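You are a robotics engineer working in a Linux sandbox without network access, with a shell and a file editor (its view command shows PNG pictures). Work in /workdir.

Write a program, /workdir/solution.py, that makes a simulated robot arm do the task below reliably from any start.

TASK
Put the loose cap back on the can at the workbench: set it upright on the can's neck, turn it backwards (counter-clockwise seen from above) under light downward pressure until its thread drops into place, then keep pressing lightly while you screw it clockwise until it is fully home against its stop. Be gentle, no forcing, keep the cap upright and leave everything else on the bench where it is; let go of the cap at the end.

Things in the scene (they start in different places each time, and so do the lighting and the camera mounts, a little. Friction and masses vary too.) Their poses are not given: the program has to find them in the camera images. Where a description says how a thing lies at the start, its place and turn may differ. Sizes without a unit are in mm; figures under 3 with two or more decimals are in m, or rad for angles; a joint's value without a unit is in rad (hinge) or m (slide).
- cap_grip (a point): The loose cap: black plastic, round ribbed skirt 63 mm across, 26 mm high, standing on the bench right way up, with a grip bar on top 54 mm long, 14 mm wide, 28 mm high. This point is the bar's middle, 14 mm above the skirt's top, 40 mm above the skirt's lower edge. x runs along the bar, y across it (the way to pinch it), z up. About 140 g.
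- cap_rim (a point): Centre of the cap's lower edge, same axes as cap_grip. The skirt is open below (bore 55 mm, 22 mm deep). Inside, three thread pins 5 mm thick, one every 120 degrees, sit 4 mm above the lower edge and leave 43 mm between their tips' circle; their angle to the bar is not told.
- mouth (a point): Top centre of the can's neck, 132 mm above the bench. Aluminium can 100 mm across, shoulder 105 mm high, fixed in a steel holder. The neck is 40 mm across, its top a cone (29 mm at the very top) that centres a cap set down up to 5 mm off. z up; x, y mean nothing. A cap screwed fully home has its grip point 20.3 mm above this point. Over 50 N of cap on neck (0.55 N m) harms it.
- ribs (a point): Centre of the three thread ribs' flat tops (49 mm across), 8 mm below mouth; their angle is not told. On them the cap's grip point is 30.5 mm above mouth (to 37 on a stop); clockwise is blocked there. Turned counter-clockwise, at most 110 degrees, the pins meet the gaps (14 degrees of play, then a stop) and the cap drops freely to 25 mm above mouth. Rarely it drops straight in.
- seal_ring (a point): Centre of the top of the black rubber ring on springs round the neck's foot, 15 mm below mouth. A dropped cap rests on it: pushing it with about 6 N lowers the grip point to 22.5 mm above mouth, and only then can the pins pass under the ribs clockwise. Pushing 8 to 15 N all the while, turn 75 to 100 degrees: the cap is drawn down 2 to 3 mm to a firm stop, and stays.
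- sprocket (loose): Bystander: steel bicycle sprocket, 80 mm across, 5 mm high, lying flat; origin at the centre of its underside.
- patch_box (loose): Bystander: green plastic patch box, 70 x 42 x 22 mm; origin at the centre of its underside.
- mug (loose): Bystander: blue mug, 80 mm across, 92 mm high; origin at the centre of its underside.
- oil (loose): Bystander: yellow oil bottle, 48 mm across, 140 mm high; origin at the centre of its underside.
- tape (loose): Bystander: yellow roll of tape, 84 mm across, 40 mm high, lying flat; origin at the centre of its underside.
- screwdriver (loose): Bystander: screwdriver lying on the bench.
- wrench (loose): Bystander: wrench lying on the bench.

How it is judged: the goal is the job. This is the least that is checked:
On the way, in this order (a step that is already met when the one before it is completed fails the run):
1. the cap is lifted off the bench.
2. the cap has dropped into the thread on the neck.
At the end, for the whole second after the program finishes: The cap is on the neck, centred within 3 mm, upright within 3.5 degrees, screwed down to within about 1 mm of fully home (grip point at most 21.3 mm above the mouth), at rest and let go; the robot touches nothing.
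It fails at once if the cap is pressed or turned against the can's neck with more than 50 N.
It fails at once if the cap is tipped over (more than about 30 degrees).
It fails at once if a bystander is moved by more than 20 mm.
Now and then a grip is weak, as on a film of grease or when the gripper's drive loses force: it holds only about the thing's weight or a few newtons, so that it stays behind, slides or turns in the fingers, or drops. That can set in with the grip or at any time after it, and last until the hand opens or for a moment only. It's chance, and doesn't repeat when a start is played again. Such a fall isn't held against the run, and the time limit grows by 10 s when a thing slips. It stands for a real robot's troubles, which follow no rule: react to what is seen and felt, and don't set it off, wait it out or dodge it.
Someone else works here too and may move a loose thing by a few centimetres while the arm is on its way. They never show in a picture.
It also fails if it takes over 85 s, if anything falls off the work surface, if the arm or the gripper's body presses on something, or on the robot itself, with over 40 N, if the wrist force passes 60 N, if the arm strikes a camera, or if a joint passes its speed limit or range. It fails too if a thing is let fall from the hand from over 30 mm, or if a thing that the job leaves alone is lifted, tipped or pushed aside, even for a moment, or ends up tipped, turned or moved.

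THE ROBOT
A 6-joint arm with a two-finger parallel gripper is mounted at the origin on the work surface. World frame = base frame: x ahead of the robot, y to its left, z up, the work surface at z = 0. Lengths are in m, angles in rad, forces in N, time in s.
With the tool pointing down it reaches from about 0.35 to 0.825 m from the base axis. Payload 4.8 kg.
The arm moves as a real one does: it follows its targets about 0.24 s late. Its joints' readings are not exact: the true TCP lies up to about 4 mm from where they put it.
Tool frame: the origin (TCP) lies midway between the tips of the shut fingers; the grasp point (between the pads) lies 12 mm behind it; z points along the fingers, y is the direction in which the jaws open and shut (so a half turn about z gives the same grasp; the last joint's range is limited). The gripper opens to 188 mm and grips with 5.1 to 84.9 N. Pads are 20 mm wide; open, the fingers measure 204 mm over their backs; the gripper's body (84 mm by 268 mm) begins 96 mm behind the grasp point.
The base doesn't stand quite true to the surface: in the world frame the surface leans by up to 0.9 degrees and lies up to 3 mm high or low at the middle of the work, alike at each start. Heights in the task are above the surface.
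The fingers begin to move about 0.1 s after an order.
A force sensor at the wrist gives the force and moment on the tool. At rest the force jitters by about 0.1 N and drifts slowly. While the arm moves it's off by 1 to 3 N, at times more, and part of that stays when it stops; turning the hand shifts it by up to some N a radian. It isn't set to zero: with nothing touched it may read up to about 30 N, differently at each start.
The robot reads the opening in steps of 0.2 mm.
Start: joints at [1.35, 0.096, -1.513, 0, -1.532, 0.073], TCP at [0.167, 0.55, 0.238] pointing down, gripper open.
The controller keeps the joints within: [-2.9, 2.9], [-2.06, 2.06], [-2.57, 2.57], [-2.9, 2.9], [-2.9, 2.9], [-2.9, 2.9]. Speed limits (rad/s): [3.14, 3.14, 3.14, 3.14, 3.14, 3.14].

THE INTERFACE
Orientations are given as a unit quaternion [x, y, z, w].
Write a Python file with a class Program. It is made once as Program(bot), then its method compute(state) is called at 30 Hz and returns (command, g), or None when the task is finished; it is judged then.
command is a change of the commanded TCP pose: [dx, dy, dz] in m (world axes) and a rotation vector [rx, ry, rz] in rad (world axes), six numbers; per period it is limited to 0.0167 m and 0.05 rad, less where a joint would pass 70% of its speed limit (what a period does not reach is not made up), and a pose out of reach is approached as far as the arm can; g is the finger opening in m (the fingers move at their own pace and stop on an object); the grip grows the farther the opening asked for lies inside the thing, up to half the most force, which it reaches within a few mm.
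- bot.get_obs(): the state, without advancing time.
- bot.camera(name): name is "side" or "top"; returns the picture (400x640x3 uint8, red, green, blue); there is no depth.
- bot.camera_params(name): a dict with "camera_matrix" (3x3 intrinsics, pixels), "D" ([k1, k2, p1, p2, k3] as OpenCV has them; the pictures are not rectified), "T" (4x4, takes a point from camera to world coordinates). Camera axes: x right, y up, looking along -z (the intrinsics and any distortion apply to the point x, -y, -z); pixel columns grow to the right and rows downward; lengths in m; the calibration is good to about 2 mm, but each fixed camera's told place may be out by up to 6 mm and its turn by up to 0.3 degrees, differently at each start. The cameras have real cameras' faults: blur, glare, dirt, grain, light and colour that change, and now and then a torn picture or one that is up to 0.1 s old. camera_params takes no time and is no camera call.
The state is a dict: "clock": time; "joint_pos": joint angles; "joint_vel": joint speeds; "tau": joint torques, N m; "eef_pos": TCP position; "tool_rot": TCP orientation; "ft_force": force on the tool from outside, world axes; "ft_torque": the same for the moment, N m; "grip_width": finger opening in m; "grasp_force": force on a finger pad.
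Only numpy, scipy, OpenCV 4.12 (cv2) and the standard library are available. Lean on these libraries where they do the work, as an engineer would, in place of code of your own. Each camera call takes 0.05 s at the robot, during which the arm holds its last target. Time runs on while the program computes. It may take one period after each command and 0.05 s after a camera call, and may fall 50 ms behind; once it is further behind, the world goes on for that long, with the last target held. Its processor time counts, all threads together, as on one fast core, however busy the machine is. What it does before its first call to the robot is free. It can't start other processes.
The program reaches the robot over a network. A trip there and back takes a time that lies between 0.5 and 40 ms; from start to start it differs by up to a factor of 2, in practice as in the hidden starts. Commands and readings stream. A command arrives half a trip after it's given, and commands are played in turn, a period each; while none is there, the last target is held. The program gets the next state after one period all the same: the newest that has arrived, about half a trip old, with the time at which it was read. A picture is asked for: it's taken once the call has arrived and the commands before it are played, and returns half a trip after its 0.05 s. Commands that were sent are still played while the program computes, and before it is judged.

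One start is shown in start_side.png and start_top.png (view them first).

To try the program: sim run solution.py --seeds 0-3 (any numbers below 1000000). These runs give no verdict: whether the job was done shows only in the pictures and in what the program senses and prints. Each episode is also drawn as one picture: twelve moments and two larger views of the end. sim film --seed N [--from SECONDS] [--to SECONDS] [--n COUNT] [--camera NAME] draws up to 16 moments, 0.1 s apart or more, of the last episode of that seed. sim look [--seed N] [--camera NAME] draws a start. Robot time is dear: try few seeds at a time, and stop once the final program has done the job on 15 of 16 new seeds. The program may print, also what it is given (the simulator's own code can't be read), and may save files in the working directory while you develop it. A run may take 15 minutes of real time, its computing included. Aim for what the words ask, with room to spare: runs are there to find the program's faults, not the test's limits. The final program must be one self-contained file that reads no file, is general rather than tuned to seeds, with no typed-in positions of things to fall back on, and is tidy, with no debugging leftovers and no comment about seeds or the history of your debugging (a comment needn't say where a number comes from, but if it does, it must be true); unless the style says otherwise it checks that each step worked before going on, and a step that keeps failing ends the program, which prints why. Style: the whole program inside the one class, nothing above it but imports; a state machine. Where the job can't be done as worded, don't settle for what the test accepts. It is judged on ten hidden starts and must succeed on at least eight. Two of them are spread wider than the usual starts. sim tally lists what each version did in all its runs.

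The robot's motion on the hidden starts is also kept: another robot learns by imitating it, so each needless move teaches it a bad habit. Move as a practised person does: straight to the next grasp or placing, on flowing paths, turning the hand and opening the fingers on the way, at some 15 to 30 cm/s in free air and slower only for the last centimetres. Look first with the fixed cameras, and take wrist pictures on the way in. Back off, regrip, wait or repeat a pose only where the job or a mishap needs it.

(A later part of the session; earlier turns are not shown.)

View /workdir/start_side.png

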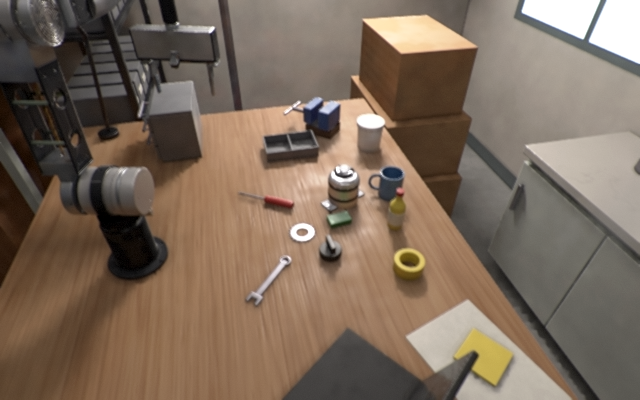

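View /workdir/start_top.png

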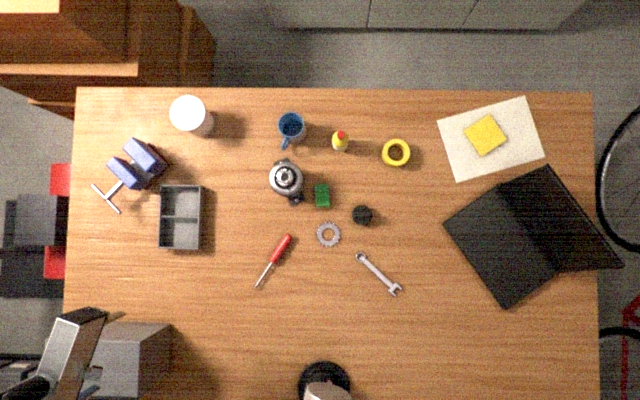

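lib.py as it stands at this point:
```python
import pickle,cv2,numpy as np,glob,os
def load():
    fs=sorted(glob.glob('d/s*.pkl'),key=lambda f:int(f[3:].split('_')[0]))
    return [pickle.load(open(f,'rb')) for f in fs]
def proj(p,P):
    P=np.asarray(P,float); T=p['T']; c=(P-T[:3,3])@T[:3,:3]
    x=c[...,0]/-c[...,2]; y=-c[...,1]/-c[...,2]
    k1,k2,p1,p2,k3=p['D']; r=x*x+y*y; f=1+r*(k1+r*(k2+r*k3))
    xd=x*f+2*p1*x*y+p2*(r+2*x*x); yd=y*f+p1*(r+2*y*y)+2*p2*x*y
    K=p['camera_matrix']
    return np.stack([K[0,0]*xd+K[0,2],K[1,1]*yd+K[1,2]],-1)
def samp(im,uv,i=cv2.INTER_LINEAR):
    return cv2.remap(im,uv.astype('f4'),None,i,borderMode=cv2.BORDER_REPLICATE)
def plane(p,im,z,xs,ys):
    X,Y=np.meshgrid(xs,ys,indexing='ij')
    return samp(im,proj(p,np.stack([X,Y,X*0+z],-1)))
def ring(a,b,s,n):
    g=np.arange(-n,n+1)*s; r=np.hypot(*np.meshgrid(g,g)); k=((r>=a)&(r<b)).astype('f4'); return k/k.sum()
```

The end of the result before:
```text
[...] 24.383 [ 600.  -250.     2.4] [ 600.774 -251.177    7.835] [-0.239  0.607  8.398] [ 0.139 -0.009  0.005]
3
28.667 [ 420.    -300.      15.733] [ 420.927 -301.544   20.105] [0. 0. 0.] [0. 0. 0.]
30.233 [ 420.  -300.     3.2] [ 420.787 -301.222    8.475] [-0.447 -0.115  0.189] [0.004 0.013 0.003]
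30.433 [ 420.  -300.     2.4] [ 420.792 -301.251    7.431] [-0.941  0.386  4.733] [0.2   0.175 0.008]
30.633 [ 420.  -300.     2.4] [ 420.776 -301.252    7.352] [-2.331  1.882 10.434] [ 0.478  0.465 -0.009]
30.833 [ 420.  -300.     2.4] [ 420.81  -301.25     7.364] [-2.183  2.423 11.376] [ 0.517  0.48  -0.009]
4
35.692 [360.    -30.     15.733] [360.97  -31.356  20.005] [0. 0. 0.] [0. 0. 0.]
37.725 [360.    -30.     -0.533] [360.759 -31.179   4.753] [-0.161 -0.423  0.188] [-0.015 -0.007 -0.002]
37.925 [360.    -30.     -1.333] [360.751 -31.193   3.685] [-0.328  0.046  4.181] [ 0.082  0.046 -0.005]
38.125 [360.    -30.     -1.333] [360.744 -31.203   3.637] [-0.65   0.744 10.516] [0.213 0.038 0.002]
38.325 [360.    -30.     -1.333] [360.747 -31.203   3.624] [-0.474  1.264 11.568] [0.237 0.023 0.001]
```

```bash
cd /workdir; python3 -c "import matplotlib; print(matplotlib.__version__)"; cat > a2.py <<'E'
import pickle,numpy as np,cv2
from lib import proj,samp
from scipy.spatial.transform import Rotation as Rot
np.set_printoptions(precision=2,suppress=True,linewidth=170)
d=pickle.load(open('d/e1.pkl','rb')); L=d['log']
for i in list(range(0,12,2))+list(range(135,215,2)):
    l=L[i];R=Rot.from_quat(l['tool_rot']).as_matrix()
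    print(round(l['clock'],2),l['P']*1000,(l['eef_pos']-l['P'])*1000,R[:2,2]*1000,(l['joint_pos']-L[160]['joint_pos'])*1000,l['ft_force'],l['grip_width'])
o=[]
for tag,st,im in d['pics']:
    r=[]
    for c in('side','top'):
        u=proj(d['p'][c],st['eef_pos']+[0,0,.05]); g=(np.arange(360)-179.5)/3
        r.append(samp(im[c][0],np.stack(np.meshgrid(g+u[0],g+u[1]),-1),cv2.INTER_CUBIC))
        q=(proj(d['p'][c],st['eef_pos'])-u)*3+179.5; cv2.circle(r[-1],tuple(int(v) for v in q),2,(255,0,0),-1)
    o.append(np.vstack(r))
cv2.imwrite('v.png',np.hstack(o)[...,::-1])
E
python3 a2.py
```

View /workdir/v.png

```text
0.0 [165.9  551.57 235.36] [-0.16  0.06 -0.01] [-4.97 -0.67] [ 869.12 -404.85  -82.03    9.87 -324.95 -406.23] [  8.33  16.18 -27.12] 0.18821200000000002
0.07 [167.15 551.12 235.43] [-1.39  0.51 -0.06] [-4.94 -0.67] [ 869.13 -404.82  -81.99    9.83 -324.96 -406.19] [  8.49  16.31 -27.21] 0.18821200000000002
0.13 [169.64 550.23 235.56] [-3.89  1.39 -0.21] [-4.98 -0.69] [ 869.12 -404.83  -82.03    9.87 -324.96 -406.14] [  8.22  15.96 -26.97] 0.186313
0.2 [173.34 548.91 235.75] [-6.88  2.56 -0.29] [-3.03 -1.11] [ 869.14 -404.84  -82.03    7.87 -324.94 -404.28] [  7.74  16.51 -27.28] 0.174919
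0.27 [178.22 547.17 236.  ] [-10.94   4.1   -0.21] [-0.78 -1.19] [ 869.09 -405.33  -82.15    5.66 -324.9  -400.99] [  8.25  15.68 -27.87] 0.159938
0.33 [184.24 545.01 236.31] [-16.21   6.15   0.59] [1.02 0.27] [ 868.7  -406.99  -81.99    4.22 -324.89 -395.76] [  7.76  16.27 -27.  ] 0.144113
4.5 [630.   280.    61.89] [ 2.02 -0.16 66.59] [ 4.06 -3.62] [   0.63  -75.4   108.37   -0.01 -182.23   -0.59] [  9.62  15.05 -27.39] 0.000422
4.57 [630.   280.    47.81] [ 2.1  -0.17 65.76] [ 3.79 -3.7 ] [   0.54  -67.26   90.72    0.01 -156.7    -0.6 ] [ 10.18  15.33 -27.62] 0.000422
4.63 [630.   280.    35.78] [ 2.11 -0.2  62.43] [ 3.48 -3.81] [   0.47  -58.     73.58    0.03 -130.64   -0.59] [ 10.23  15.4  -27.51] 0.000422
4.7 [630.  280.   26.3] [ 2.04 -0.24 56.69] [ 3.12 -3.97] [   0.45  -47.99   57.59    0.03 -105.03   -0.58] [  9.08  14.08 -27.  ] 0.000422
4.77 [630.   280.    19.76] [ 1.91 -0.3  48.81] [ 2.77 -4.09] [  0.44 -37.75  43.35   0.04 -80.91  -0.58] [  8.41  13.74 -27.34] 0.000422
4.83 [630.   280.    16.42] [ 1.74 -0.38 39.09] [ 2.46 -4.21] [  0.42 -27.9   31.13   0.05 -59.18  -0.57] [  9.56  14.87 -28.24] 0.000422
4.9 [630. 280.  16.] [ 1.51 -0.52 28.32] [ 2.14 -4.34] [  0.39 -19.12  21.06   0.05 -40.67  -0.57] [  9.96  14.59 -27.64] 0.000422
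4.97 [630. 280.  16.] [ 1.22 -0.72 19.45] [ 1.76 -4.5 ] [  0.3  -12.    13.25   0.07 -26.15  -0.56] [  9.7   14.95 -27.62] 0.000422
5.03 [630. 280.  16.] [ 1.02 -0.87 13.29] [ 1.67 -4.54] [  0.23  -7.03   7.83   0.05 -15.86  -0.59] [  9.7   14.77 -28.21] 0.000422
5.1 [630. 280.  16.] [ 1.03 -0.93  9.44] [ 1.99 -4.39] [ 0.16 -3.89  4.47  0.02 -9.01 -0.58] [  8.86  15.06 -28.21] 0.000422
5.17 [630. 280.  16.] [ 1.07 -0.98  7.12] [ 2.3  -4.24] [ 0.08 -2.02  2.41  0.   -4.73 -0.33] [  8.92  14.04 -27.78] 0.000422
5.23 [630. 280.  16.] [ 1.08 -0.99  5.71] [ 2.51 -4.12] [ 0.06 -0.91  1.12  0.01 -2.1  -0.18] [  9.53  14.63 -27.05] 0.000422
5.3 [630. 280.  16.] [ 1.08 -1.03  4.82] [ 2.56 -4.09] [ 0.01 -0.2   0.33  0.01 -0.53 -0.03] [  9.71  15.04 -27.49] 0.000422
5.37 [630. 280.  16.] [ 1.03 -1.06  4.26] [ 2.55 -4.11] [-0.    0.22 -0.22 -0.01  0.41  0.02] [  9.66  15.09 -27.1 ] 0.000422
5.43 [630. 280.  21.] [ 0.98 -1.09 -1.12] [ 2.47 -4.16] [-0.    0.49 -0.58 -0.01  0.97  0.12] [  9.43  15.17 -27.35] 0.000422
5.5 [630. 280.  21.] [ 0.91 -1.15 -1.27] [ 2.29 -4.22] [-0.04  0.6  -0.75  0.02  1.04 -1.63] [  8.95  14.75 -27.59] 0.000422
5.57 [630. 280.  21.] [ 0.99 -1.1  -1.15] [ 2.52 -4.13] [ -0.02   0.51  -0.64  -0.02   1.09 -11.16] [  9.26  14.73 -26.77] 0.000422
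5.63 [630. 280.  21.] [ 0.69 -1.25 -1.25] [ 1.71 -4.54] [ -0.03   0.6   -0.71  -0.01   0.35 -20.32] [  9.12  15.32 -27.24] 0.000422
5.7 [630. 280.  21.] [ 0.08 -1.57 -1.2 ] [ 0.05 -5.43] [ -0.01   0.56  -0.67  -0.03  -1.62 -27.23] [  9.35  15.02 -27.05] 0.000422
5.77 [630. 280.  21.] [-0.45 -1.88 -1.25] [-1.43 -6.18] [ -0.06   0.61  -0.7    0.    -3.2  -31.89] [  9.65  14.93 -27.32] 0.000422
5.83 [630. 280.  21.] [-0.75 -2.02 -1.2 ] [-2.2 -6.6] [ -0.03   0.56  -0.68  -0.02  -4.14 -34.93] [  9.59  15.12 -27.36] 0.000422
5.9 [630. 280.  21.] [-0.99 -2.14 -1.23] [-2.86 -6.91] [ -0.04   0.59  -0.68   0.01  -4.85 -36.82] [  9.54  14.96 -27.05] 0.000422
5.97 [630. 280.  21.] [-1.12 -2.19 -0.94] [-3.   -6.97] [ -0.03   0.11  -0.78   0.03  -5.37 -38.01] [  9.51  14.76 -27.02] 0.000422
6.03 [630. 280.  21.] [-0.89 -2.08 -0.13] [-2.07 -6.53] [ -0.02  -0.97  -0.63  -0.01  -5.57 -38.71] [  9.69  15.31 -27.04] 0.000422
6.1 [630. 280.  21.] [-0.84 -2.06  0.43] [-1.67 -6.27] [ -0.04  -1.76  -0.61   0.03  -5.91 -39.14] [  9.29  15.55 -27.29] 0.000422
6.17 [630. 280.  21.] [-0.35 -1.82  1.24] [-0.47 -5.7 ] [ -0.05  -2.4    0.14  -0.01  -5.98 -39.37] [  9.14  15.17 -26.92] 0.000422
6.23 [630. 280.  16.] [ 0.08 -1.58  6.94] [ 0.58 -5.15] [ -0.02  -2.93   0.81  -0.01  -5.98 -39.55] [  9.35  14.94 -27.03] 0.000422
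6.3 [630. 280.  16.] [ 0.3  -1.49  7.35] [ 1.1  -4.88] [ -0.05  -3.24   1.19  -0.01  -6.09 -39.59] [  9.3   14.96 -27.2 ] 0.000422
6.37 [630. 280.  16.] [ 0.27 -1.49  7.3 ] [ 1.02 -4.89] [ -0.06  -3.2    1.16   0.01  -6.1  -33.82] [  9.27  14.87 -27.38] 0.000422
6.43 [630. 280.  16.] [ 0.31 -1.45  7.34] [ 1.15 -4.84] [ -0.02  -3.22   1.2   -0.    -6.02 -23.89] [  8.95  14.86 -27.11] 0.000422
6.5 [630. 280.  16.] [ 1.  -1.1  7.3] [ 3.01 -3.88] [ -0.03  -3.19   1.17  -0.01  -3.88 -15.73] [  9.2   15.17 -27.36] 0.000422
6.57 [630. 280.  16.] [ 1.61 -0.79  7.35] [ 4.63 -3.03] [-0.04 -3.22  1.22  0.   -2.12 -9.89] [  9.12  14.63 -27.38] 0.000422
6.63 [630. 280.  16.] [ 1.98 -0.59  7.3 ] [ 5.64 -2.48] [-0.03 -3.18  1.18  0.01 -0.88 -6.06] [  9.23  15.25 -27.14] 0.000422
6.7 [630. 280.  16.] [ 2.3  -0.44  7.36] [ 6.49 -2.08] [-0.05 -3.23  1.23 -0.02 -0.04 -3.6 ] [  9.74  15.26 -26.96] 0.000422
6.77 [630. 280.  16.] [ 2.43 -0.36  7.29] [ 6.82 -1.9 ] [-0.03 -3.1   1.25 -0.02  0.43 -2.09] [  9.2   14.94 -26.97] 0.000422
6.83 [630. 280.  16.] [ 2.39 -0.37  6.59] [ 6.41 -2.07] [-0.03 -2.15  1.18  0.02  1.01 -1.13] [  9.18  15.17 -27.1 ] 0.000422
6.9 [630. 280.  16.] [ 2.28 -0.44  5.93] [ 5.74 -2.45] [-0.03 -1.18  1.19 -0.01  1.21 -0.56] [  9.07  15.04 -26.66] 0.000422
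6.97 [630. 280.  16.] [ 2.19 -0.47  5.44] [ 5.26 -2.68] [-0.03 -0.49  1.17  0.01  1.39 -0.23] [  9.08  15.07 -27.17] 0.000422
7.03 [630. 280.  16.] [ 1.88 -0.63  4.85] [ 4.48 -3.1 ] [-0.02  0.01  0.67 -0.    1.5  -0.05] [  9.66  14.55 -27.19] 0.000422
7.1 [630.   280.    15.47] [ 1.46 -0.87  4.73] [ 3.48 -3.62] [-0.05  0.48  0.01  0.    1.49  0.1 ] [  9.32  15.44 -27.07] 0.000422
Traceback (most recent call last):
  File "<string>", line 1, in <module>
    import matplotlib; print(matplotlib.__version__)
    ^^^^^^^^^^^^^^^^^
ModuleNotFoundError: No module named 'matplotlib'
```

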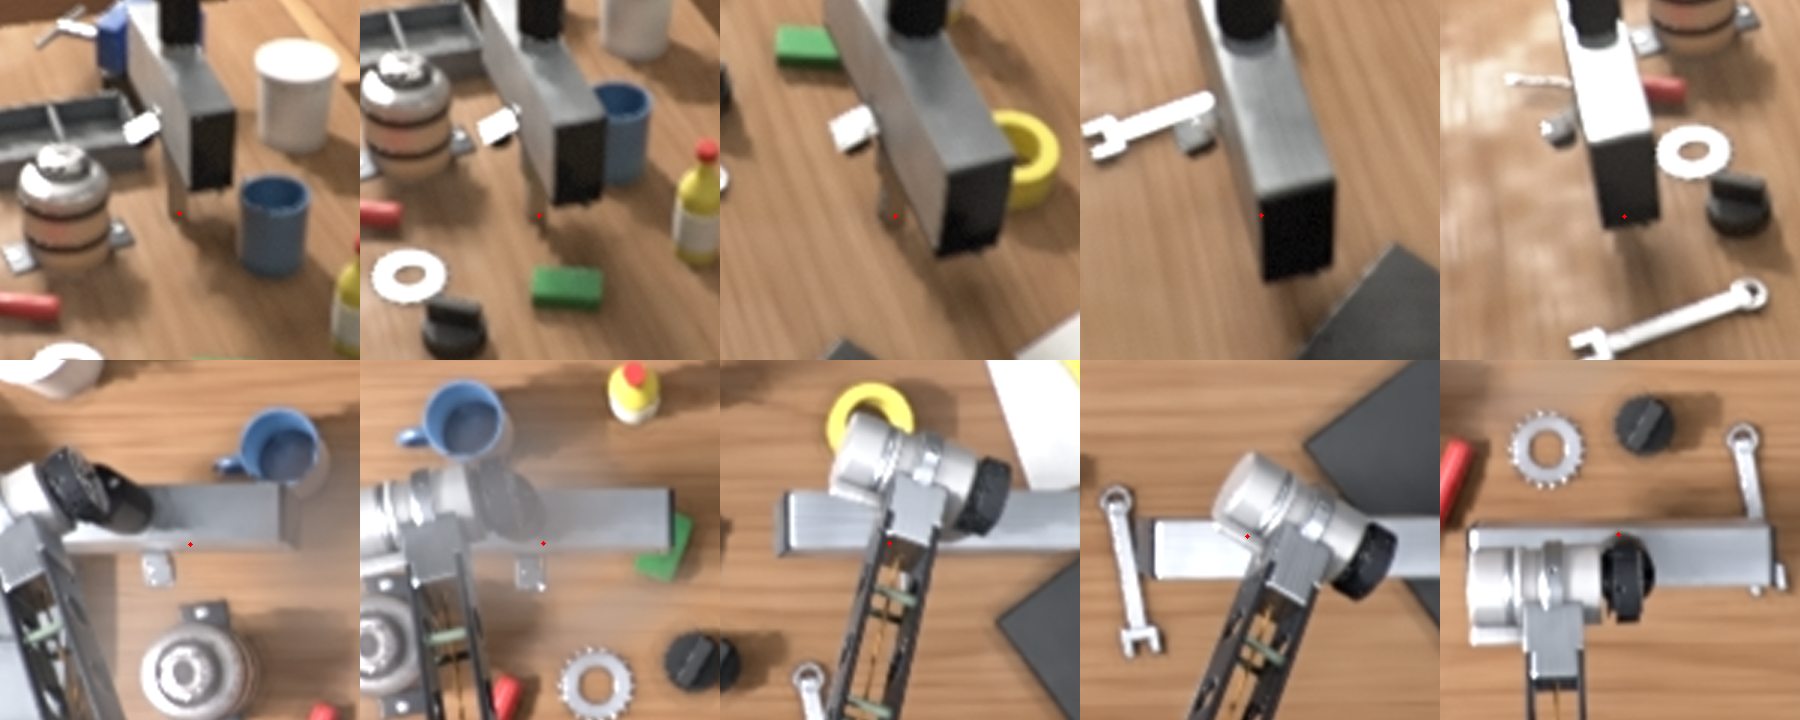

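```bash
cd /workdir; cat base.py > e2.py; cat >> e2.py <<'E'
class Program(Base):
    name='e2'
    def to(s,p,yaw=None,v=.25):
        yield from s.go(np.array(p)-s.off,yaw,v)
    def run(s):
        surf=lambda x,y:.00465+.0063*(x-.55)-.011*y
        s.off=np.array([.0008,-.0012,.0033])
        s.snap('start')
        s.g=.05; cap=np.array([.472,-.0585]); can=np.array([.492,.255]); yaw=np.radians(145.5-180)
        z=surf(*cap); zc=surf(*can)
        yield from s.to([.45,.1,.22],0)
        yield from s.to([*cap,.10],yaw);s.snap('above'); yield from s.to([*cap,z+.029],v=.1); yield from s.wait(20); s.snap('open')
        s.tag='close'; s.g=0; yield from s.wait(25); s.snap('shut'); s.tag='lift'
        yield from s.to([*cap,.2]); s.tag=''
        for y in (0,.9):
            yield from s.to([*can,zc+.132+.029+.03],y); yield from s.wait(20); s.snap('h30')
        yield from s.to([*can,zc+.132+.029+.01]); yield from s.wait(20); s.snap('h10')
E
sim run e2.py --seeds 0; cat > a3.py <<'E'
import pickle,numpy as np,cv2
from lib import proj,samp
np.set_printoptions(precision=2,suppress=True,linewidth=170)
d=pickle.load(open('d/e2.pkl','rb')); L=d['log']
for l in [l for l in L if l['tag']][:90:2]:
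    print(round(l['clock'],2),l['tag'],l['P']*1000,l['eef_pos']*1000,l['ft_force'],l['ft_torque'],round(l['grip_width'],4),round(l['grasp_force'],1))
o=[]
for tag,st,im in d['pics'][1:]:
    r=[]
    for c,k in(('side',5),('top',2)):
        u=proj(d['p'][c],st['eef_pos']+[0,0,.02]); g=(np.arange(300)-149.5)/k;h=(np.arange(440)-219.5)/k
        r.append(samp(im[c][0],np.stack(np.meshgrid(g+u[0],h+u[1]),-1),cv2.INTER_CUBIC))
        q=(proj(d['p'][c],st['eef_pos'])-u)*k+[149.5,219.5]; cv2.circle(r[-1],tuple(int(v) for v in q),2,(255,0,0),-1)
    o.append(np.vstack(r))
cv2.imwrite('v.png',np.hstack(o)[...,::-1])
E
python3 a3.py
```

View /workdir/v.png

```text
seed 0: ran (17.16 s, 0.1 s of it while the program computed)
  peaks (forces smoothed over 0.04 s; joint_speed as a share of its limit): {'wrist_N': 3.12, 'joint_speed': 0.28}
seed 0 drawn, picture: /workdir/pics/film_22_0.png
1 run
6.81 close [471.2 -57.3  30.5] [472.02 -58.63  33.72] [  9.39  14.12 -27.16] [ 0.32 -0.12  0.05] 0.05 0.0
7.09 close [471.2 -57.3  30.5] [471.97 -58.43  33.61] [  8.94  14.47 -27.21] [ 0.3  -0.13  0.05] 0.05 0.0
7.16 close [471.2 -57.3  30.5] [471.98 -58.42  33.61] [  9.2   14.56 -26.97] [ 0.32 -0.13  0.05] 0.0483 0.0
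7.22 close [471.2 -57.3  30.5] [471.96 -58.42  33.59] [  9.11  14.44 -27.05] [ 0.31 -0.14  0.05] 0.0367 0.0
7.29 close [471.2 -57.3  30.5] [471.96 -58.43  33.59] [  9.02  14.61 -27.28] [ 0.31 -0.13  0.06] 0.0217 0.0
7.36 close [471.2 -57.3  30.5] [471.83 -58.42  33.61] [  9.1   13.81 -26.46] [ 0.2  -0.11  0.05] 0.0137 42.4
7.42 close [471.2 -57.3  30.5] [471.82 -58.42  33.59] [  9.07  14.33 -27.13] [ 0.34 -0.13  0.04] 0.0137 42.4
7.49 close [471.2 -57.3  30.5] [471.84 -58.42  33.61] [  9.21  14.3  -26.79] [ 0.34 -0.11  0.04] 0.0137 42.4
7.56 close [471.2 -57.3  30.5] [471.83 -58.42  33.6 ] [  9.33  14.12 -26.72] [ 0.34 -0.11  0.04] 0.0137 42.4
7.62 close [471.2 -57.3  30.5] [471.83 -58.41  33.6 ] [  9.16  14.33 -27.08] [ 0.35 -0.1   0.06] 0.0137 42.4
7.69 close [471.2 -57.3  30.5] [471.83 -58.42  33.6 ] [  9.6   14.48 -26.83] [ 0.33 -0.11  0.05] 0.0137 42.4
7.76 close [471.2 -57.3  30.5] [471.84 -58.42  33.61] [  9.32  14.4  -26.93] [ 0.33 -0.12  0.04] 0.0137 42.4
7.83 close [471.2 -57.3  30.5] [471.84 -58.42  33.61] [  9.23  14.26 -26.88] [ 0.33 -0.12  0.05] 0.0137 42.4
8.12 lift [471.2 -57.3  32.1] [471.84 -58.42  33.61] [  9.19  14.36 -26.78] [ 0.34 -0.12  0.04] 0.0137 42.4
8.18 lift [471.2  -57.3   36.83] [471.83 -58.42  33.6 ] [  9.36  14.13 -26.79] [ 0.33 -0.11  0.05] 0.0137 42.4
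8.25 lift [471.2  -57.3   44.51] [471.83 -58.41  33.6 ] [  9.33  14.14 -26.56] [ 0.34 -0.12  0.05] 0.0137 42.4
8.32 lift [471.2  -57.3   54.84] [471.74 -58.41  33.62] [ 10.73  14.23 -27.9 ] [ 0.31 -0.32  0.04] 0.0137 42.4
8.38 lift [471.2  -57.3   67.43] [468.96 -58.3   34.12] [  8.49  13.99 -29.59] [ 0.29 -0.12  0.05] 0.0137 42.4
8.45 lift [471.2 -57.3  81.8] [465.93 -58.23  38.76] [  7.95  14.05 -29.65] [ 0.29 -0.11  0.04] 0.0137 42.4
8.52 lift [471.2  -57.3   97.39] [466.   -58.23  47.51] [  8.33  14.76 -29.89] [ 0.29 -0.15  0.03] 0.0137 42.4
8.58 lift [471.2 -57.3 113.6] [468.91 -58.33  58.74] [  9.24  14.38 -29.74] [ 0.3  -0.15  0.04] 0.0137 42.4
8.65 lift [471.2  -57.3  129.81] [472.29 -58.45  71.1 ] [ 11.93  11.94 -30.88] [ 0.29 -0.47  0.05] 0.0137 42.4
8.72 lift [471.2 -57.3 145.4] [472.4  -58.47  84.62] [  9.44  13.78 -27.65] [ 0.31 -0.13  0.04] 0.0137 42.4
8.78 lift [471.2  -57.3  159.77] [472.57 -58.5   98.96] [ 10.97  14.41 -28.87] [ 0.31 -0.13  0.05] 0.0137 42.4
8.85 lift [471.2  -57.3  172.36] [472.87 -58.5  113.98] [  8.4   14.73 -29.56] [ 0.31 -0.14  0.04] 0.0137 42.4
8.92 lift [471.2 -57.3 182.7] [473.09 -58.54 129.04] [  8.73  14.16 -27.54] [ 0.3  -0.14  0.03] 0.0137 42.4
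8.98 lift [471.2  -57.3  190.37] [473.25 -58.57 143.51] [  8.9   13.66 -27.12] [ 0.31 -0.13  0.05] 0.0137 42.4
9.05 lift [471.2 -57.3 195.1] [473.32 -58.57 156.9 ] [  8.42  13.33 -27.64] [ 0.31 -0.13  0.05] 0.0137 42.4
9.12 lift [471.2 -57.3 196.7] [473.31 -58.57 168.64] [  8.77  13.59 -27.27] [ 0.31 -0.14  0.04] 0.0137 42.4
```

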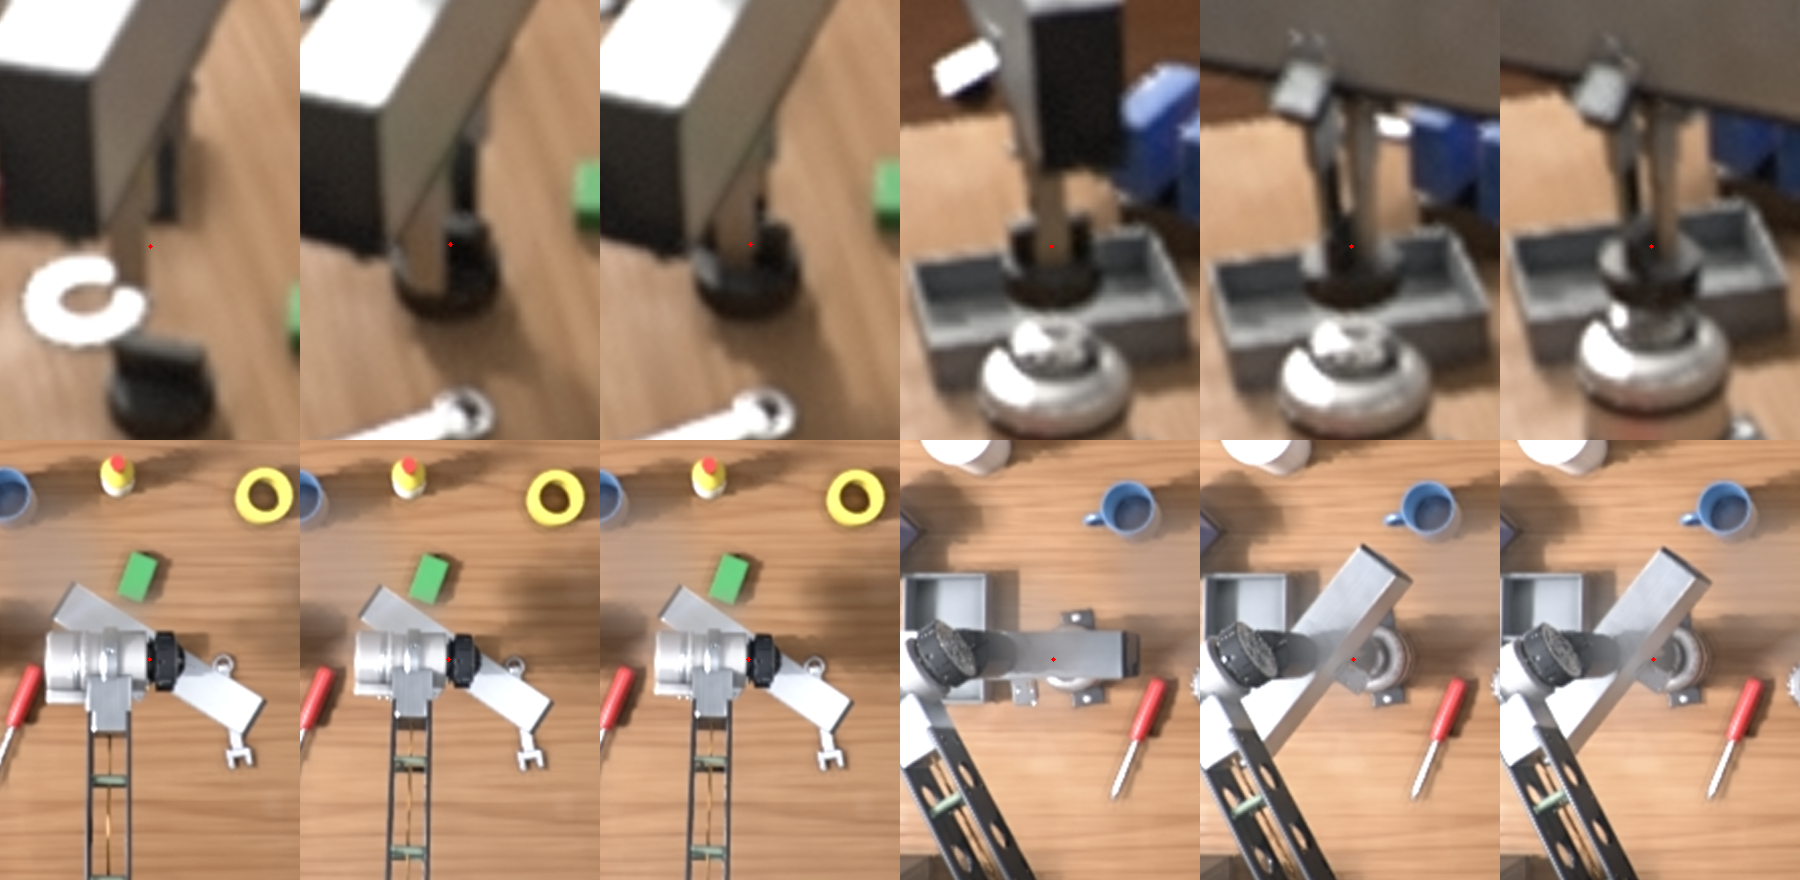

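```bash
cd /workdir; cat > solution.py <<'E'
import cv2
import numpy as np
from scipy.ndimage import maximum_filter
from scipy.signal.windows import tukey
from scipy.spatial.transform import Rotation


class Program:
    """Puts the cap back on the can. Each state is one method, run once a period.

    Poses are (x, y, z, yaw) of the TCP in the frame of the arm's readings; yaw is
    the direction of the tool's x axis, which lies along the cap's bar when held.
    """

    DT = 1 / 30
    LAG = 0.24
    # Robot calibration: the bench plane z = BENCH . (1, x, y), found by touching it,
    # and how far the controller's first target lies from the first reading.
    BENCH = np.array([0.0012, 0.0063, -0.0110])
    FIRST_SHIFT = np.array([0.0008, -0.0012, 0.0033])
    FIRST_TILT = np.array([-0.0041, -0.0025, 0.0])
    STIFFNESS = 4500.0      # N/m, of the arm

    MOUTH = 0.132           # above the bench
    GRIP = 0.040            # the cap's grip point above its rim
    SKIRT = 0.026
    OPENING = 0.052
    SPEED = 0.27

    def __init__(self, bot):
        cv2.setNumThreads(1)
        self.bot = bot
        self.cams = {name: bot.camera_params(name) for name in ("top", "side")}
        normal = np.array([-self.BENCH[1], -self.BENCH[2], 1.0])
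        self.lean = Rotation.align_vectors([normal], [[0, 0, 1]])[0]
        self.target = None
        self.plan = np.zeros((0, 4))
        self.opening = 0.188
        self.wrenches = []
        self.tare = np.zeros(4)
        self.tries = {}
        self.enter(self.look)

    def compute(self, state):
        self.sense(state)
        self.ticks += 1
        self.state()
        if self.state is None:
            return None
        if len(self.plan):
            self.target = self.target + self.plan[0]
            self.plan = self.plan[1:]
        self.lagged += (self.target - self.lagged) * self.DT / self.LAG
        return self.command(), self.opening

    def enter(self, state):
        self.state, self.ticks = state, 0

    def stop(self, why):
        print("Giving up:", why)
        self.state = None

    def sense(self, state):
        rot = Rotation.from_quat(state["tool_rot"])
        x_axis = rot.apply([1, 0, 0])
        yaw = np.arctan2(x_axis[1], x_axis[0])
        self.joints = np.asarray(state["joint_pos"])
        yaw += 2 * np.pi * round((self.joints[0] - self.joints[5] - yaw) / (2 * np.pi))
        pose = np.r_[state["eef_pos"], yaw]
        if self.target is None:
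            self.target = pose + np.r_[self.FIRST_SHIFT, 0]
            self.home, self.lagged, self.pose = self.target.copy(), self.target.copy(), pose
            self.sent = self.target[:3].copy(), Rotation.from_rotvec(self.FIRST_TILT) * rot
            self.clock, self.speed = state["clock"], 0.0
        if state["clock"] > self.clock:
            self.speed = np.linalg.norm(pose[:3] - self.pose[:3]) / (state["clock"] - self.clock)
        self.pose, self.clock = pose, state["clock"]
        self.width, self.pinch = state["grip_width"], state["grasp_force"]
        self.wrenches = self.wrenches[-5:] + [np.r_[state["ft_force"], state["ft_torque"][2]]]
        wrench = np.mean(self.wrenches[-2:], axis=0) - self.tare
        self.force, self.torque = wrench[:3], wrench[3]

    def zero_sensor(self):
        self.tare = np.median(self.wrenches, axis=0)

    def command(self):
        position, rot = self.sent
        wanted = self.lean * Rotation.from_euler("xz", [np.pi, self.target[3]])
        step = self.limit(self.target[:3] - position, 0.0165)
        turn = self.limit((wanted * rot.inv()).as_rotvec(), 0.049)
        self.sent = position + step, Rotation.from_rotvec(turn) * rot
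        return np.r_[step, turn]

    @staticmethod
    def limit(vector, most):
        return vector * min(1.0, most / max(np.linalg.norm(vector), 1e-12))

    @staticmethod
    def heading(yaw):
        return np.array([np.cos(yaw), np.sin(yaw)])

    def on_bench(self, xy, height=0.0):
        """The point at a height above the bench's point xy."""
        return np.r_[xy[:2], self.BENCH @ [1, xy[0], xy[1]]] + self.lean.apply([0, 0, height])

    def stroke(self, delta, seconds, delay=0.0, ramp=0.35):
        """Adds a smooth move to the plan; moves that overlap in time blend."""
        first, count = round(max(delay, 0) / self.DT), max(round(seconds / self.DT), 1)
        shape = tukey(count + 2, min(1.0, 2 * ramp / seconds))[1:-1]
        missing = max(first + count - len(self.plan), 0)
        self.plan = np.vstack([self.plan, np.zeros((missing, 4))])
        self.plan[first:first + count] += np.outer(shape / shape.sum(), delta)

    def goal(self):
        return self.target + self.plan.sum(axis=0)

    def halt(self):
        self.plan = np.zeros((0, 4))
        self.target = self.pose.copy()

    def duration(self, distance, turn=0.0):
        return max(abs(distance) / self.SPEED, abs(turn) / 1.1, 0.1) + 0.35

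    def travel(self, goal, clear):
        """Plans one arch to a pose: up to the height clear, across and down."""
        x, y, z, yaw = goal - self.goal()
        rise = max(clear - self.goal()[2], 0.0)
        start = 0.0
        if rise > 0:
            self.stroke([0, 0, rise, 0], self.duration(rise))
            start = max(self.duration(rise) - 0.5, 0.0)
        across = self.duration(np.hypot(x, y), yaw)
        sink = min(clear - self.goal()[2], 0.0)
        self.stroke([x, y, sink, yaw], across, start)
        down = z - rise - sink
        self.stroke([0, 0, down, 0], self.duration(down) + 0.15, start + across - 0.45)

    # Vision: known shapes are drawn into the picture, their shades left free.

    def project(self, name, points):
        cam = self.cams[name]
        local = (np.asarray(points) - cam["T"][:3, 3]) @ cam["T"][:3, :3] * [1, -1, -1]
        x, y = local[..., 0] / local[..., 2], local[..., 1] / local[..., 2]
        k1, k2, p1, p2, k3 = cam["D"]
        r2 = x * x + y * y
        radial = 1 + r2 * (k1 + r2 * (k2 + r2 * k3))
        u = x * radial + 2 * p1 * x * y + p2 * (r2 + 2 * x * x)
        v = y * radial + 2 * p2 * x * y + p1 * (r2 + 2 * y * y)
        k = cam["camera_matrix"]
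        return np.stack([k[0, 0] * u + k[0, 2], k[1, 1] * v + k[1, 2]], axis=-1)

    def eye(self, name):
        return self.cams[name]["T"][:3, 3]

    def unproject(self, name, pixel, height):
        """The bench's point above which a pixel's ray passes at a height."""
        cam = self.cams[name]
        x, y = cv2.undistortPoints(np.reshape(pixel, (1, 1, 2)).astype(float),
                                   cam["camera_matrix"], cam["D"]).ravel()
        ray = cam["T"][:3, :3] @ [x, -y, -1]
        origin = self.eye(name) - self.lean.apply([0, 0, height])
        normal = np.array([-self.BENCH[1], -self.BENCH[2], 1.0])
        return (origin + ray * (self.BENCH[0] - origin @ normal) / (ray @ normal))[:2]

    def picture(self, name, count=1):
        shots = [self.bot.camera(name) for _ in range(count)]
        if count == 3:
            a, b, c = shots
            shots = [np.maximum(np.minimum(a, b), np.minimum(np.maximum(a, b), c))]
        return shots[0]

    @staticmethod
    def lathe(rows):
        """Stacked frustums from rows of (radius, height, radius, height, shade), in mm."""
        angle = np.linspace(0, 2 * np.pi, 24, endpoint=False)
        unit = np.c_[np.cos(angle), np.sin(angle), np.ones(24)] / 1000
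        return [(np.vstack([unit * [r0, r0, z0], unit * [r1, r1, z1]]), shade)
                for r0, z0, r1, z1, shade in rows]

    def block(self, low, high, yaw, view, shades):
        """A box (mm) turned by yaw: its outline, the y face towards the viewer, its top."""
        corners = np.array([[x, y, z] for x in (low[0], high[0]) for y in (low[1], high[1])
                            for z in (low[2], high[2])]) / 1000
        c, s = self.heading(yaw)
        corners = corners @ np.array([[c, s, 0], [-s, c, 0], [0, 0, 1]])
        face = [2, 3, 6, 7] if view[1] * c - view[0] * s > 0 else [0, 1, 4, 5]
        return list(zip([corners, corners[face], corners[1::2]], shades))

    def can_shape(self):
        return self.lathe([(50, 18, 50, 27, 0), (50.5, 27, 50.5, 37, 1), (50, 37, 50, 70, 0),
                           (50.5, 70, 50.5, 80, 1), (50, 80, 50, 94, 2), (50, 94, 44, 95, 3),
                           (44, 95, 32, 109, 4), (32, 109, 32, 117, 5), (26, 120, 26, 124, 6),
                           (20, 124, 14.5, 132, 7), (10.5, 132, 10.5, 132, 8)])

    def cap_shape(self, yaw, view):
        return (self.lathe([(31.5, 0, 31.5, 26, 0), (31.5, 26, 31.5, 26, 1)])
                + self.block((-27, -7, 26), (27, 7, 54), yaw, view, (2, 3, 4)))

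    def held_shape(self, yaw, view, offset, hang):
        """The cap between the fingers: offset along the bar from the TCP, rim hang below it."""
        x, z = -1000 * offset, 1000 * hang
        near = 1 if view[:2] @ self.heading(yaw + np.pi / 2) > 0 else -1
        fingers = [self.block((x - 10, side * 11.5 - 4.5, z), (x + 10, side * 11.5 + 4.5, z + 108),
                              yaw, view, shades) for side, shades in ((-near, (5, 6)), (near, (7, 8)))]
        body = self.block((x - 42, -134, z + 108), (x + 42, 134, z + 170), yaw, view, (9,))
        cap = self.cap_shape(yaw, view)
        return cap[:2] + fingers[0] + cap[2:] + fingers[1] + body

    @staticmethod
    def edges(image, blur=0.6):
        return cv2.GaussianBlur(image, (0, 0), blur) - cv2.GaussianBlur(image, (0, 0), 3.0)

    def draw(self, name, shape, origin, corner, size):
        """How much of each pixel each shade of a shape covers."""
        fine = np.zeros((size[1] * 4, size[0] * 4), np.uint8)
        pixels = self.project(name, np.vstack([points for points, _ in shape]) + origin)
        pixels = np.rint(((pixels - corner + 0.5) * 4 - 0.5) * 16).astype(np.int32)
        for points, shade in shape:
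            cv2.fillConvexPoly(fine, cv2.convexHull(pixels[:len(points)]), shade + 1, cv2.LINE_8, 4)
            pixels = pixels[len(points):]
        layers = [cv2.resize(cv2.compare(fine, shade + 1, cv2.CMP_EQ), size, interpolation=cv2.INTER_AREA)
                  for shade in range(max(shade for _, shade in shape) + 1)]
        return np.dstack(layers).astype(np.float32) / 255

    @staticmethod
    def peak(scores):
        """The position of the highest score, between samples."""
        i = int(np.clip(np.argmax(scores), 1, len(scores) - 2))
        a, b, c = scores[i - 1:i + 2]
        return i + np.clip(0.5 * (a - c) / min(a - 2 * b + c, -1e-9), -1, 1)

    def match(self, name, image, shapes, origin, reach, outline=None):
        """Slides shapes by up to reach pixels. Returns the best shift, and for each
        shape the share of the picture's edges there that it explains."""
        if outline is None:
            outline = np.vstack([points for shape in shapes for points, _ in shape])
        pixels = self.project(name, outline + origin)
        corner = np.floor(pixels.min(axis=0)) - 6
        size = tuple(int(n) for n in np.ceil(pixels.max(axis=0)) + 7 - corner)
        mask = np.zeros(size[::-1], np.uint8)
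        cv2.fillConvexPoly(mask, cv2.convexHull(np.rint(pixels - corner).astype(np.int32)), 1)
        mask = cv2.dilate(mask, np.ones((5, 5))) > 0
        bases = []
        for shape in shapes:
            basis = self.edges(self.draw(name, shape, origin, corner, size), 0.9)[mask]
            gram = basis.T @ basis + 0.05 * np.eye(basis.shape[1], dtype=np.float32)
            bases.append(basis @ np.linalg.inv(np.linalg.cholesky(gram)).T)
        pad = 2 * (reach + 8)
        centre = tuple(corner + (np.array(size) - 1) / 2)
        patch = np.sqrt(cv2.getRectSubPix(image, (size[0] + pad, size[1] + pad), centre).astype(np.float32) + 8)
        planes = [self.edges(plane)[8:-8, 8:-8]
                  for plane in (patch.mean(axis=2), 1.5 * (patch[..., 0] - patch[..., 2]))]
        windows = np.stack([np.lib.stride_tricks.sliding_window_view(plane, mask.shape)[:, :, mask]
                            for plane in planes])
        explained = (windows.reshape(-1, windows.shape[-1]) @ np.hstack(bases)) ** 2
        explained = explained.reshape(*windows.shape[:3], len(shapes), -1).sum(axis=(0, 4))
        total = np.einsum("cijk,cijk->ij", windows, windows) + 1e-6
        row, col, best = np.unravel_index(np.argmax(explained ** 2 / total[..., None]), explained.shape)
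        shift = np.array([self.peak(explained[row, :, best]), self.peak(explained[:, col, best])]) - reach
        return shift, explained[row, col] / total[row, col]

    def locate(self, name, image, shapes, xy, reach, base=0.0, middle=0.026):
        """Where one of the shapes stands near xy, base above the bench, and the shapes' scores."""
        shift, scores = self.match(name, image, shapes, self.on_bench(xy, base), reach)
        pixel = self.project(name, self.on_bench(xy, base + middle)) + shift
        return self.unproject(name, pixel, base + middle), scores

    def locate_cap(self, name, image, xy, reach, turns=12):
        view = self.eye(name) - self.on_bench(xy)
        shapes = [self.cap_shape(yaw, view) for yaw in np.arange(turns) * np.pi / turns]
        return self.locate(name, image, shapes, xy, reach)

    def bar_yaw(self, scores):
        best = int(np.argmax(scores))
        return (best - 1 + self.peak(np.roll(scores, 1 - best)[:3])) * np.pi / len(scores)

    def candidates(self, image):
        """Likely places of the cap (a dark disc) and the can (a dark ring) in the top picture."""
        step = 0.004
        x, y = np.meshgrid(np.arange(0.25, 0.9, step), np.arange(-0.55, 0.55, step), indexing="ij")
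        reachable = (np.hypot(x, y) > 0.32) & (np.hypot(x, y) < 0.85)
        u, v = np.meshgrid(*[np.arange(-12, 13) * step] * 2)

        def flat(height):
            z = self.BENCH[0] + self.BENCH[1] * x + self.BENCH[2] * y + height
            pixels = self.project("top", np.dstack([x, y, z])).astype(np.float32)
            return cv2.remap(image, pixels, None, cv2.INTER_LINEAR).astype(np.float32)

        def mean(plane, inner, outer, sector=True):
            kernel = ((np.hypot(u, v) >= inner) & (np.hypot(u, v) < outer) & sector).astype(np.float32)
            return cv2.filter2D(plane, -1, kernel / kernel.sum())

        def peaks(score, count):
            rows, cols = np.nonzero((score == maximum_filter(score, 13)) & reachable)
            order = np.argsort(-score[rows, cols])[:count]
            return [(np.array([x[i, j], y[i, j]]), score[i, j]) for i, j in zip(rows[order], cols[order])]

        quarters = [(u * a >= 0) & (v * b >= 0) for a in (-1, 1) for b in (-1, 1)]
        red, green, blue = cv2.split(np.log(flat(self.SKIRT) + 10))
        light = np.maximum(np.maximum(red, green), blue)
        around = np.sort([mean(red, 0.036, 0.046, q) for q in quarters], axis=0)[:2].mean(axis=0)
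        inside = np.max([mean(light, 0, 0.027, q) for q in quarters], axis=0)
        tint = np.maximum(np.abs(mean(red - blue, 0, 0.027)) - 0.2, 0)
        grey = np.log(flat(0.117).mean(axis=2) + 10)
        ring = np.minimum(mean(grey, 0.008, 0.02), mean(grey, 0.034, 0.044)) - mean(grey, 0.024, 0.031)
        return peaks(around - inside - tint, 4), peaks(ring, 3)

    def find(self, images, spots, fit):
        """The spot where the shape fits best in both cameras: (rating, places, scores)."""
        found = []
        for xy, contrast in spots:
            if contrast < 0.35 * spots[0][1]:
                break
            top, top_scores = fit("top", images["top"], xy, 4)
            side, side_scores = fit("side", images["side"], top, 7)
            rating = (top_scores.max() + side_scores.max()) / 2
            found.append((rating + 0.5 * contrast, rating, {"top": top, "side": side}))
        return max(found, key=lambda item: item[0])[1:] if found else (0.0, None)

    # States

    def look(self):
        images = {name: self.picture(name, 3) for name in self.cams}
        caps, cans = self.candidates(images["top"])
        can_rating, can = self.find(images, cans, lambda name, image, xy, reach: self.locate(
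            name, image, [self.can_shape()], xy, reach, middle=0.11))
        cap_rating, cap = self.find(images, caps, lambda *args: self.locate_cap(*args, turns=6))
        fits = {name: self.locate_cap(name, images[name], cap[name], 2, 18) for name in self.cams}
        self.can_seen = self.locate("side", images["side"], [self.can_shape()], can["side"], 2, middle=0.11)[0]
        self.can = 0.55 * can["top"] + 0.45 * self.can_seen
        self.cap_seen = fits["side"][0]
        self.cap = 0.55 * fits["top"][0] + 0.45 * self.cap_seen
        self.bar = self.bar_yaw(fits["top"][1] + fits["side"][1])
        self.place_yaw = self.placing_yaw()
        self.opening = self.OPENING
        self.tip = 0.029
        yaws = self.bar + np.pi * np.arange(-2, 2)
        yaws = yaws[np.abs(np.arctan2(self.cap[1], self.cap[0]) - yaws) < 2.7]
        yaw = min(yaws, key=lambda yaw: 0.5 * abs(yaw - self.target[3]) + abs(yaw - self.place_yaw))
        self.travel(np.r_[self.on_bench(self.cap, self.tip + 0.03), yaw], 0.17)
        self.stroke([0, 0, -0.03, 0], 0.9, len(self.plan) * self.DT - 0.4)
        self.enter(self.approach)

    def placing_yaw(self):
        """The turn of the hand over the can: room for the last joint both ways, the cap in view."""
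        view = self.eye("side") - self.on_bench(self.can, self.MOUTH)
        yaws = np.arctan2(self.can[1], self.can[0]) + np.radians(np.arange(-52, 34, 2))
        aside = np.abs(np.cos(yaws - np.arctan2(view[1], view[0])))
        passing = 0.135 * np.hypot(*view[:2]) / view[2]
        needed = 0.3 if passing > 0.16 else min(0.08 / passing, 0.95)
        return yaws[np.argmin(np.abs(aside - needed))]

    def approach(self):
        if not len(self.plan) and abs(self.pose[2] - self.target[2]) < 0.003:
            self.opening = 0.0
            self.enter(self.close)

    def close(self):
        if self.pinch > 30:
            self.hang = self.pose[2] - self.on_bench(self.pose)[2]
            self.picture("side")
            self.offset = 0.0
            self.travel(np.r_[self.on_bench(self.can, self.MOUTH + self.hang + 0.018), self.place_yaw],
                        self.on_bench(self.can, self.MOUTH + self.hang + 0.035)[2])
            self.enter(self.carry)

    def carry(self):
        if not len(self.plan) and self.speed < 0.012:
            self.zero_sensor()
            self.enter(self.aim)

    def aim(self):
        image = self.picture("side", 3)
        pose = np.r_[self.bot.get_obs()["eef_pos"], self.pose[3]]
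        rim = pose[:3] - self.lean.apply([0, 0, self.hang])
        view = self.eye("side") - rim
        outline = self.lathe([(31.5, 0, 31.5, 26, 0), (22, 26, 22, 75, 0)])
        outline = np.vstack([points for points, _ in outline])
        offsets = np.arange(-4, 5) * 0.003
        shapes = [self.held_shape(pose[3], view, offset, self.hang) for offset in offsets]
        shift, scores = self.match("side", image, shapes, rim, 7, outline)
        self.offset = offsets[0] + 0.003 * self.peak(scores)
        middle = rim + [0, 0, 0.013]
        seen = self.unproject("side", self.project("side", middle) + shift, middle[2] - self.on_bench(middle)[2])
        move = self.can_seen - seen
        goal = pose[:2] + move
        self.can = self.unproject("side", self.project("side", rim), rim[2] - self.on_bench(rim)[2]) + move + self.offset * self.heading(pose[3])
        print("aim", shift, scores.round(2), self.offset, move)
        self.stroke([*(goal - self.target[:2]), 0, 0], 0.5)
        self.stroke([0, 0, -0.014, 0], 0.8, 0.15)
        self.enter(self.lower)

    def height(self):
        """The cap's grip point above the mouth."""
        return self.pose[2] - self.hang + self.GRIP - self.on_bench(self.can, self.MOUTH)[2]

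    def press(self, push, most=0.010):
        """Presses down with a force and gives way sideways, allowing for moves still under way."""
        coming = self.force + self.STIFFNESS * (self.lagged - self.target)[:3]
        side = self.force[:2] - self.limit(self.force[:2], 2.0) + (coming - self.force)[:2]
        self.target[:2] += self.limit(6.0 * side / self.STIFFNESS, 0.008) * self.DT
        self.target[2] += np.clip(10.0 * (coming[2] - push) / self.STIFFNESS, -most, 0.02) * self.DT

    def spin(self, angle):
        """Turns the hand about the cap's own axis."""
        yaw = self.target[3]
        self.target[:2] += self.offset * (self.heading(yaw) - self.heading(yaw + angle))
        self.target[3] += angle

    def lower(self):
        if self.force[2] > 2.0:
            self.enter(self.settle)
        elif len(self.plan) < 8:
            self.target[2] -= 0.010 * self.DT

    def settle(self):
        self.press(7.0)
        if self.ticks > 8 and self.force[2] > 5 and self.speed < 0.002:
            self.level = self.height()
            self.start_yaw = self.pose[3]
            self.enter(self.screw if self.level < 0.027 else self.unscrew)

    def unscrew(self):
        self.press(7.0)
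        self.spin(min(0.1 * self.ticks, 0.55) * self.DT)
        if self.force[2] < 2.5 or self.height() < self.level - 0.002 or self.torque < -0.25:
            self.spin(self.pose[3] + 0.03 - self.target[3])
            self.enter(self.lower)
        elif self.pose[3] - self.start_yaw > 2.2:
            self.stop("no drop")

    def screw(self):
        self.press(11.0)
        if self.ticks > 20:
            self.spin(-(0.5 if self.start_yaw - self.target[3] < 1.2 else 0.2) * self.DT)
        if self.torque > 0.33 or self.start_yaw - self.target[3] > 2.0:
            self.spin(self.pose[3] - self.target[3])
            self.enter(self.release)

    def release(self):
        if self.ticks == 10:
            self.opening = self.OPENING
        if self.width > 0.035:
            self.stroke([0, 0, 0.07, 0], 0.7)
            self.enter(self.leave)

    def leave(self):
        if not len(self.plan) and self.speed < 0.03:
            self.picture("side", 3)
            self.state = None
E
cat > wrap.py <<'E'

import pickle as _pk, time as _t
_P=Program
class Program(_P):
    def __init__(s,bot):
        s._log=[]; s._pics=[]; s._last=None
        super().__init__(bot)
    def picture(s,name,count=1):
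        im=super().picture(name,count); s._pics.append((s.state.__name__,name,s.bot.get_obs(),s.pose.copy(),im,getattr(s,'hang',0))); return im
    def compute(s,st):
        if not s._log: s._id=int(abs(st['ft_force'][0])*1000)
        n=s.state.__name__; t=_t.process_time()
        try: r=super().compute(st)
        except Exception:
            import traceback; print(traceback.format_exc()); r=None
        h=s.height() if hasattr(s,'hang') else 0
        s._log.append(dict(st,state=n,target=s.target.copy(),pose=s.pose.copy(),f=s.force.copy(),tq=s.torque,h=h,cpu=_t.process_time()-t,g=s.opening))
        if r is None:
            keep={k:v for k,v in s.__dict__.items() if isinstance(v,(float,int,np.ndarray,np.floating))}
            _pk.dump(dict(log=s._log,pics=s._pics,p=s.cams,v=keep),open('/workdir/r/%d_%d.pkl'%(_t.time()*10,s._id),'wb'))
            o=[];last=None
            for l in s._log:
                if l['state']!=last: o.append('%s@%.1f(h%.1f y%.0f)'%(l['state'],l['clock'],l['h']*1000,np.degrees(l['pose'][3]))); last=l['state']
            print(s._id,' '.join(o))
        return r
E
mkdir -p r; cat > go.sh <<'E'
cat solution.py wrap.py > dev.py; sim run dev.py --seeds $1
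E
cat > show.py <<'E'
import pickle,sys,glob,numpy as np
np.set_printoptions(precision=1,suppress=True,linewidth=200,floatmode='fixed')
f=sorted(glob.glob('r/*_%s.pkl'%sys.argv[1]))[-1]; d=pickle.load(open(f,'rb')); L=d['log']
t0,t1,k=float(sys.argv[2]),float(sys.argv[3]),int(sys.argv[4])
ref=np.r_[d['v']['can'],0]
for l in [l for l in L if t0<=l['clock']<=t1][::k]:
    print('%.2f %-8s h%5.1f'%(l['clock'],l['state'],l['h']*1000),'xy',(l['pose'][:2]-ref[:2])*1000,'e',(l['target']-l['pose'])[:3]*1000,'yaw %.1f e%.1f'%(np.degrees(l['pose'][3]),np.degrees(l['target'][3]-l['pose'][3])),'F',l['f'],'T %.3f w%.1f p%.0f'%(l['tq'],l['grip_width']*1000,l['grasp_force']))
E
cat > t_find.py <<'E'
from lib import *
import time,solution
for k,d in enumerate(load()):
    class B:
        def camera_params(s,n): return d['p'][n]
    P=solution.Program(B()); t=time.time()
    im={c:np.median(d['im'][c][:3],0).astype('u1') for c in d['im']}; t=time.time()
    caps,cans=P.candidates(im['top']); t1=time.time()-t
    r,c=P.find(im,caps,lambda *a:P.locate_cap(*a,turns=6)); r2,c2=P.find(im,cans,lambda name, image, xy, reach: P.locate(name, image, [P.can_shape()], xy, reach, middle=0.11))
    print(k,np.round([s for _,s in caps],2),caps[0][0].round(3),c['top'].round(3),((c['side']-c['top'])*1000).round(),'%.2f'%r,np.round([s for _,s in cans],2),c2['top'].round(3),((c2['side']-c2['top'])*1000).round(),'%.2f'%r2,'%.3f %.3f'%(t1,time.time()-t))
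E
export OMP_NUM_THREADS=1 OPENBLAS_NUM_THREADS=1; python3 t_find.py
```

```text
0 [0.56 0.44 0.41 0.36] [ 0.474 -0.066] [ 0.475 -0.058] [-7. -6.] 0.68 [0.27 0.21 0.15] [0.495 0.255] [-7. -0.] 0.69 0.221 0.393
1 [0.44 0.13 0.13 0.13] [0.442 0.326] [0.45  0.328] [  2. -46.] 0.71 [0.46 0.13 0.13] [ 0.582 -0.261] [  2. -18.] 0.68 0.203 0.247
2 [0.7  0.52 0.45 0.41] [ 0.65  -0.114] [ 0.653 -0.112] [ 1. -4.] 0.66 [0.71 0.2  0.16] [0.637 0.082] [ 0. -1.] 0.69 0.230 0.354
3 [0.32 0.24 0.19 0.16] [ 0.47  -0.146] [0.567 0.162] [3. 3.] 0.59 [0.53 0.18 0.17] [ 0.489 -0.2  ] [-0. -1.] 0.72 0.211 0.350
4 [0.9  0.51 0.45 0.45] [0.47  0.138] [0.469 0.15 ] [-1. -6.] 0.71 [0.67 0.2  0.18] [ 0.543 -0.25 ] [ 0. -0.] 0.68 0.200 0.314
5 [0.86 0.52 0.52 0.47] [0.658 0.186] [0.659 0.199] [-2.  3.] 0.64 [0.76 0.21 0.18] [ 0.406 -0.262] [-2.  2.] 0.72 0.201 0.326
6 [1.02 0.58 0.56 0.53] [0.55 0.31] [0.55  0.323] [-4.  2.] 0.51 [0.85 0.26 0.25] [ 0.539 -0.25 ] [-2.  3.] 0.75 0.217 0.333
7 [0.62 0.49 0.42 0.16] [ 0.526 -0.11 ] [ 0.523 -0.11 ] [5. 3.] 0.62 [0.64 0.48 0.25] [0.42  0.216] [5. 6.] 0.79 0.218 0.359
8 [0.67 0.57 0.43 0.42] [ 0.566 -0.262] [ 0.564 -0.256] [ -2. -10.] 0.68 [0.61 0.34 0.17] [0.523 0.262] [-2. -8.] 0.70 0.218 0.361
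9 [0.53 0.42 0.31 0.31] [0.598 0.102] [0.605 0.11 ] [-12.  -2.] 0.67 [0.59 0.16 0.15] [ 0.63  -0.094] [-12.  -2.] 0.65 0.227 0.387
10 [0.3  0.27 0.24 0.22] [0.474 0.506] [0.466 0.319] [7. 7.] 0.59 [0.41 0.11 0.09] [ 0.492 -0.191] [8. 2.] 0.66 0.248 0.362
11 [0.74 0.47 0.43 0.39] [ 0.57  -0.326] [ 0.57  -0.323] [-1.  2.] 0.70 [0.59 0.28 0.17] [0.65  0.271] [-2. 14.] 0.67 0.227 0.379
12 [0.95 0.8  0.31 0.31] [ 0.618 -0.55 ] [0.563 0.254] [-11.  -1.] 0.66 [0.72 0.26 0.26] [ 0.619 -0.268] [-5. -1.] 0.70 0.213 0.342
13 [0.5  0.3  0.25 0.24] [ 0.626 -0.55 ] [0.55  0.179] [-9. -5.] 0.68 [0.65 0.16 0.15] [ 0.534 -0.213] [-8. -3.] 0.68 0.239 0.376
14 [0.71 0.5  0.38 0.3 ] [ 0.514 -0.118] [ 0.525 -0.114] [-3. -7.] 0.66 [0.58 0.31 0.3 ] [0.644 0.247] [-1. -7.] 0.54 0.241 0.420
15 [0.34 0.32 0.31 0.29] [0.602 0.206] [0.612 0.219] [ -2. -11.] 0.64 [0.59 0.19 0.17] [ 0.633 -0.194] [-1. -9.] 0.67 0.226 0.372
16 [0.5  0.44 0.35 0.29] [0.51 0.07] [0.513 0.073] [ 4. -0.] 0.64 [0.64 0.26 0.2 ] [ 0.603 -0.244] [5. 1.] 0.70 0.226 0.395
17 [0.63 0.47 0.38 0.36] [ 0.534 -0.186] [ 0.529 -0.184] [ 3. -9.] 0.71 [0.65 0.27 0.2 ] [0.565 0.238] [ 1. -7.] 0.67 0.237 0.394
18 [0.62 0.54 0.26 0.2 ] [ 0.622 -0.55 ] [0.421 0.102] [-2.  8.] 0.61 [0.55 0.17 0.16] [ 0.648 -0.215] [-1.  1.] 0.64 0.227 0.343
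19 [0.69 0.55 0.47 0.45] [0.438 0.13 ] [0.437 0.14 ] [-5. -5.] 0.68 [0.75 0.23 0.18] [ 0.437 -0.103] [-4. -4.] 0.68 0.233 0.367
```

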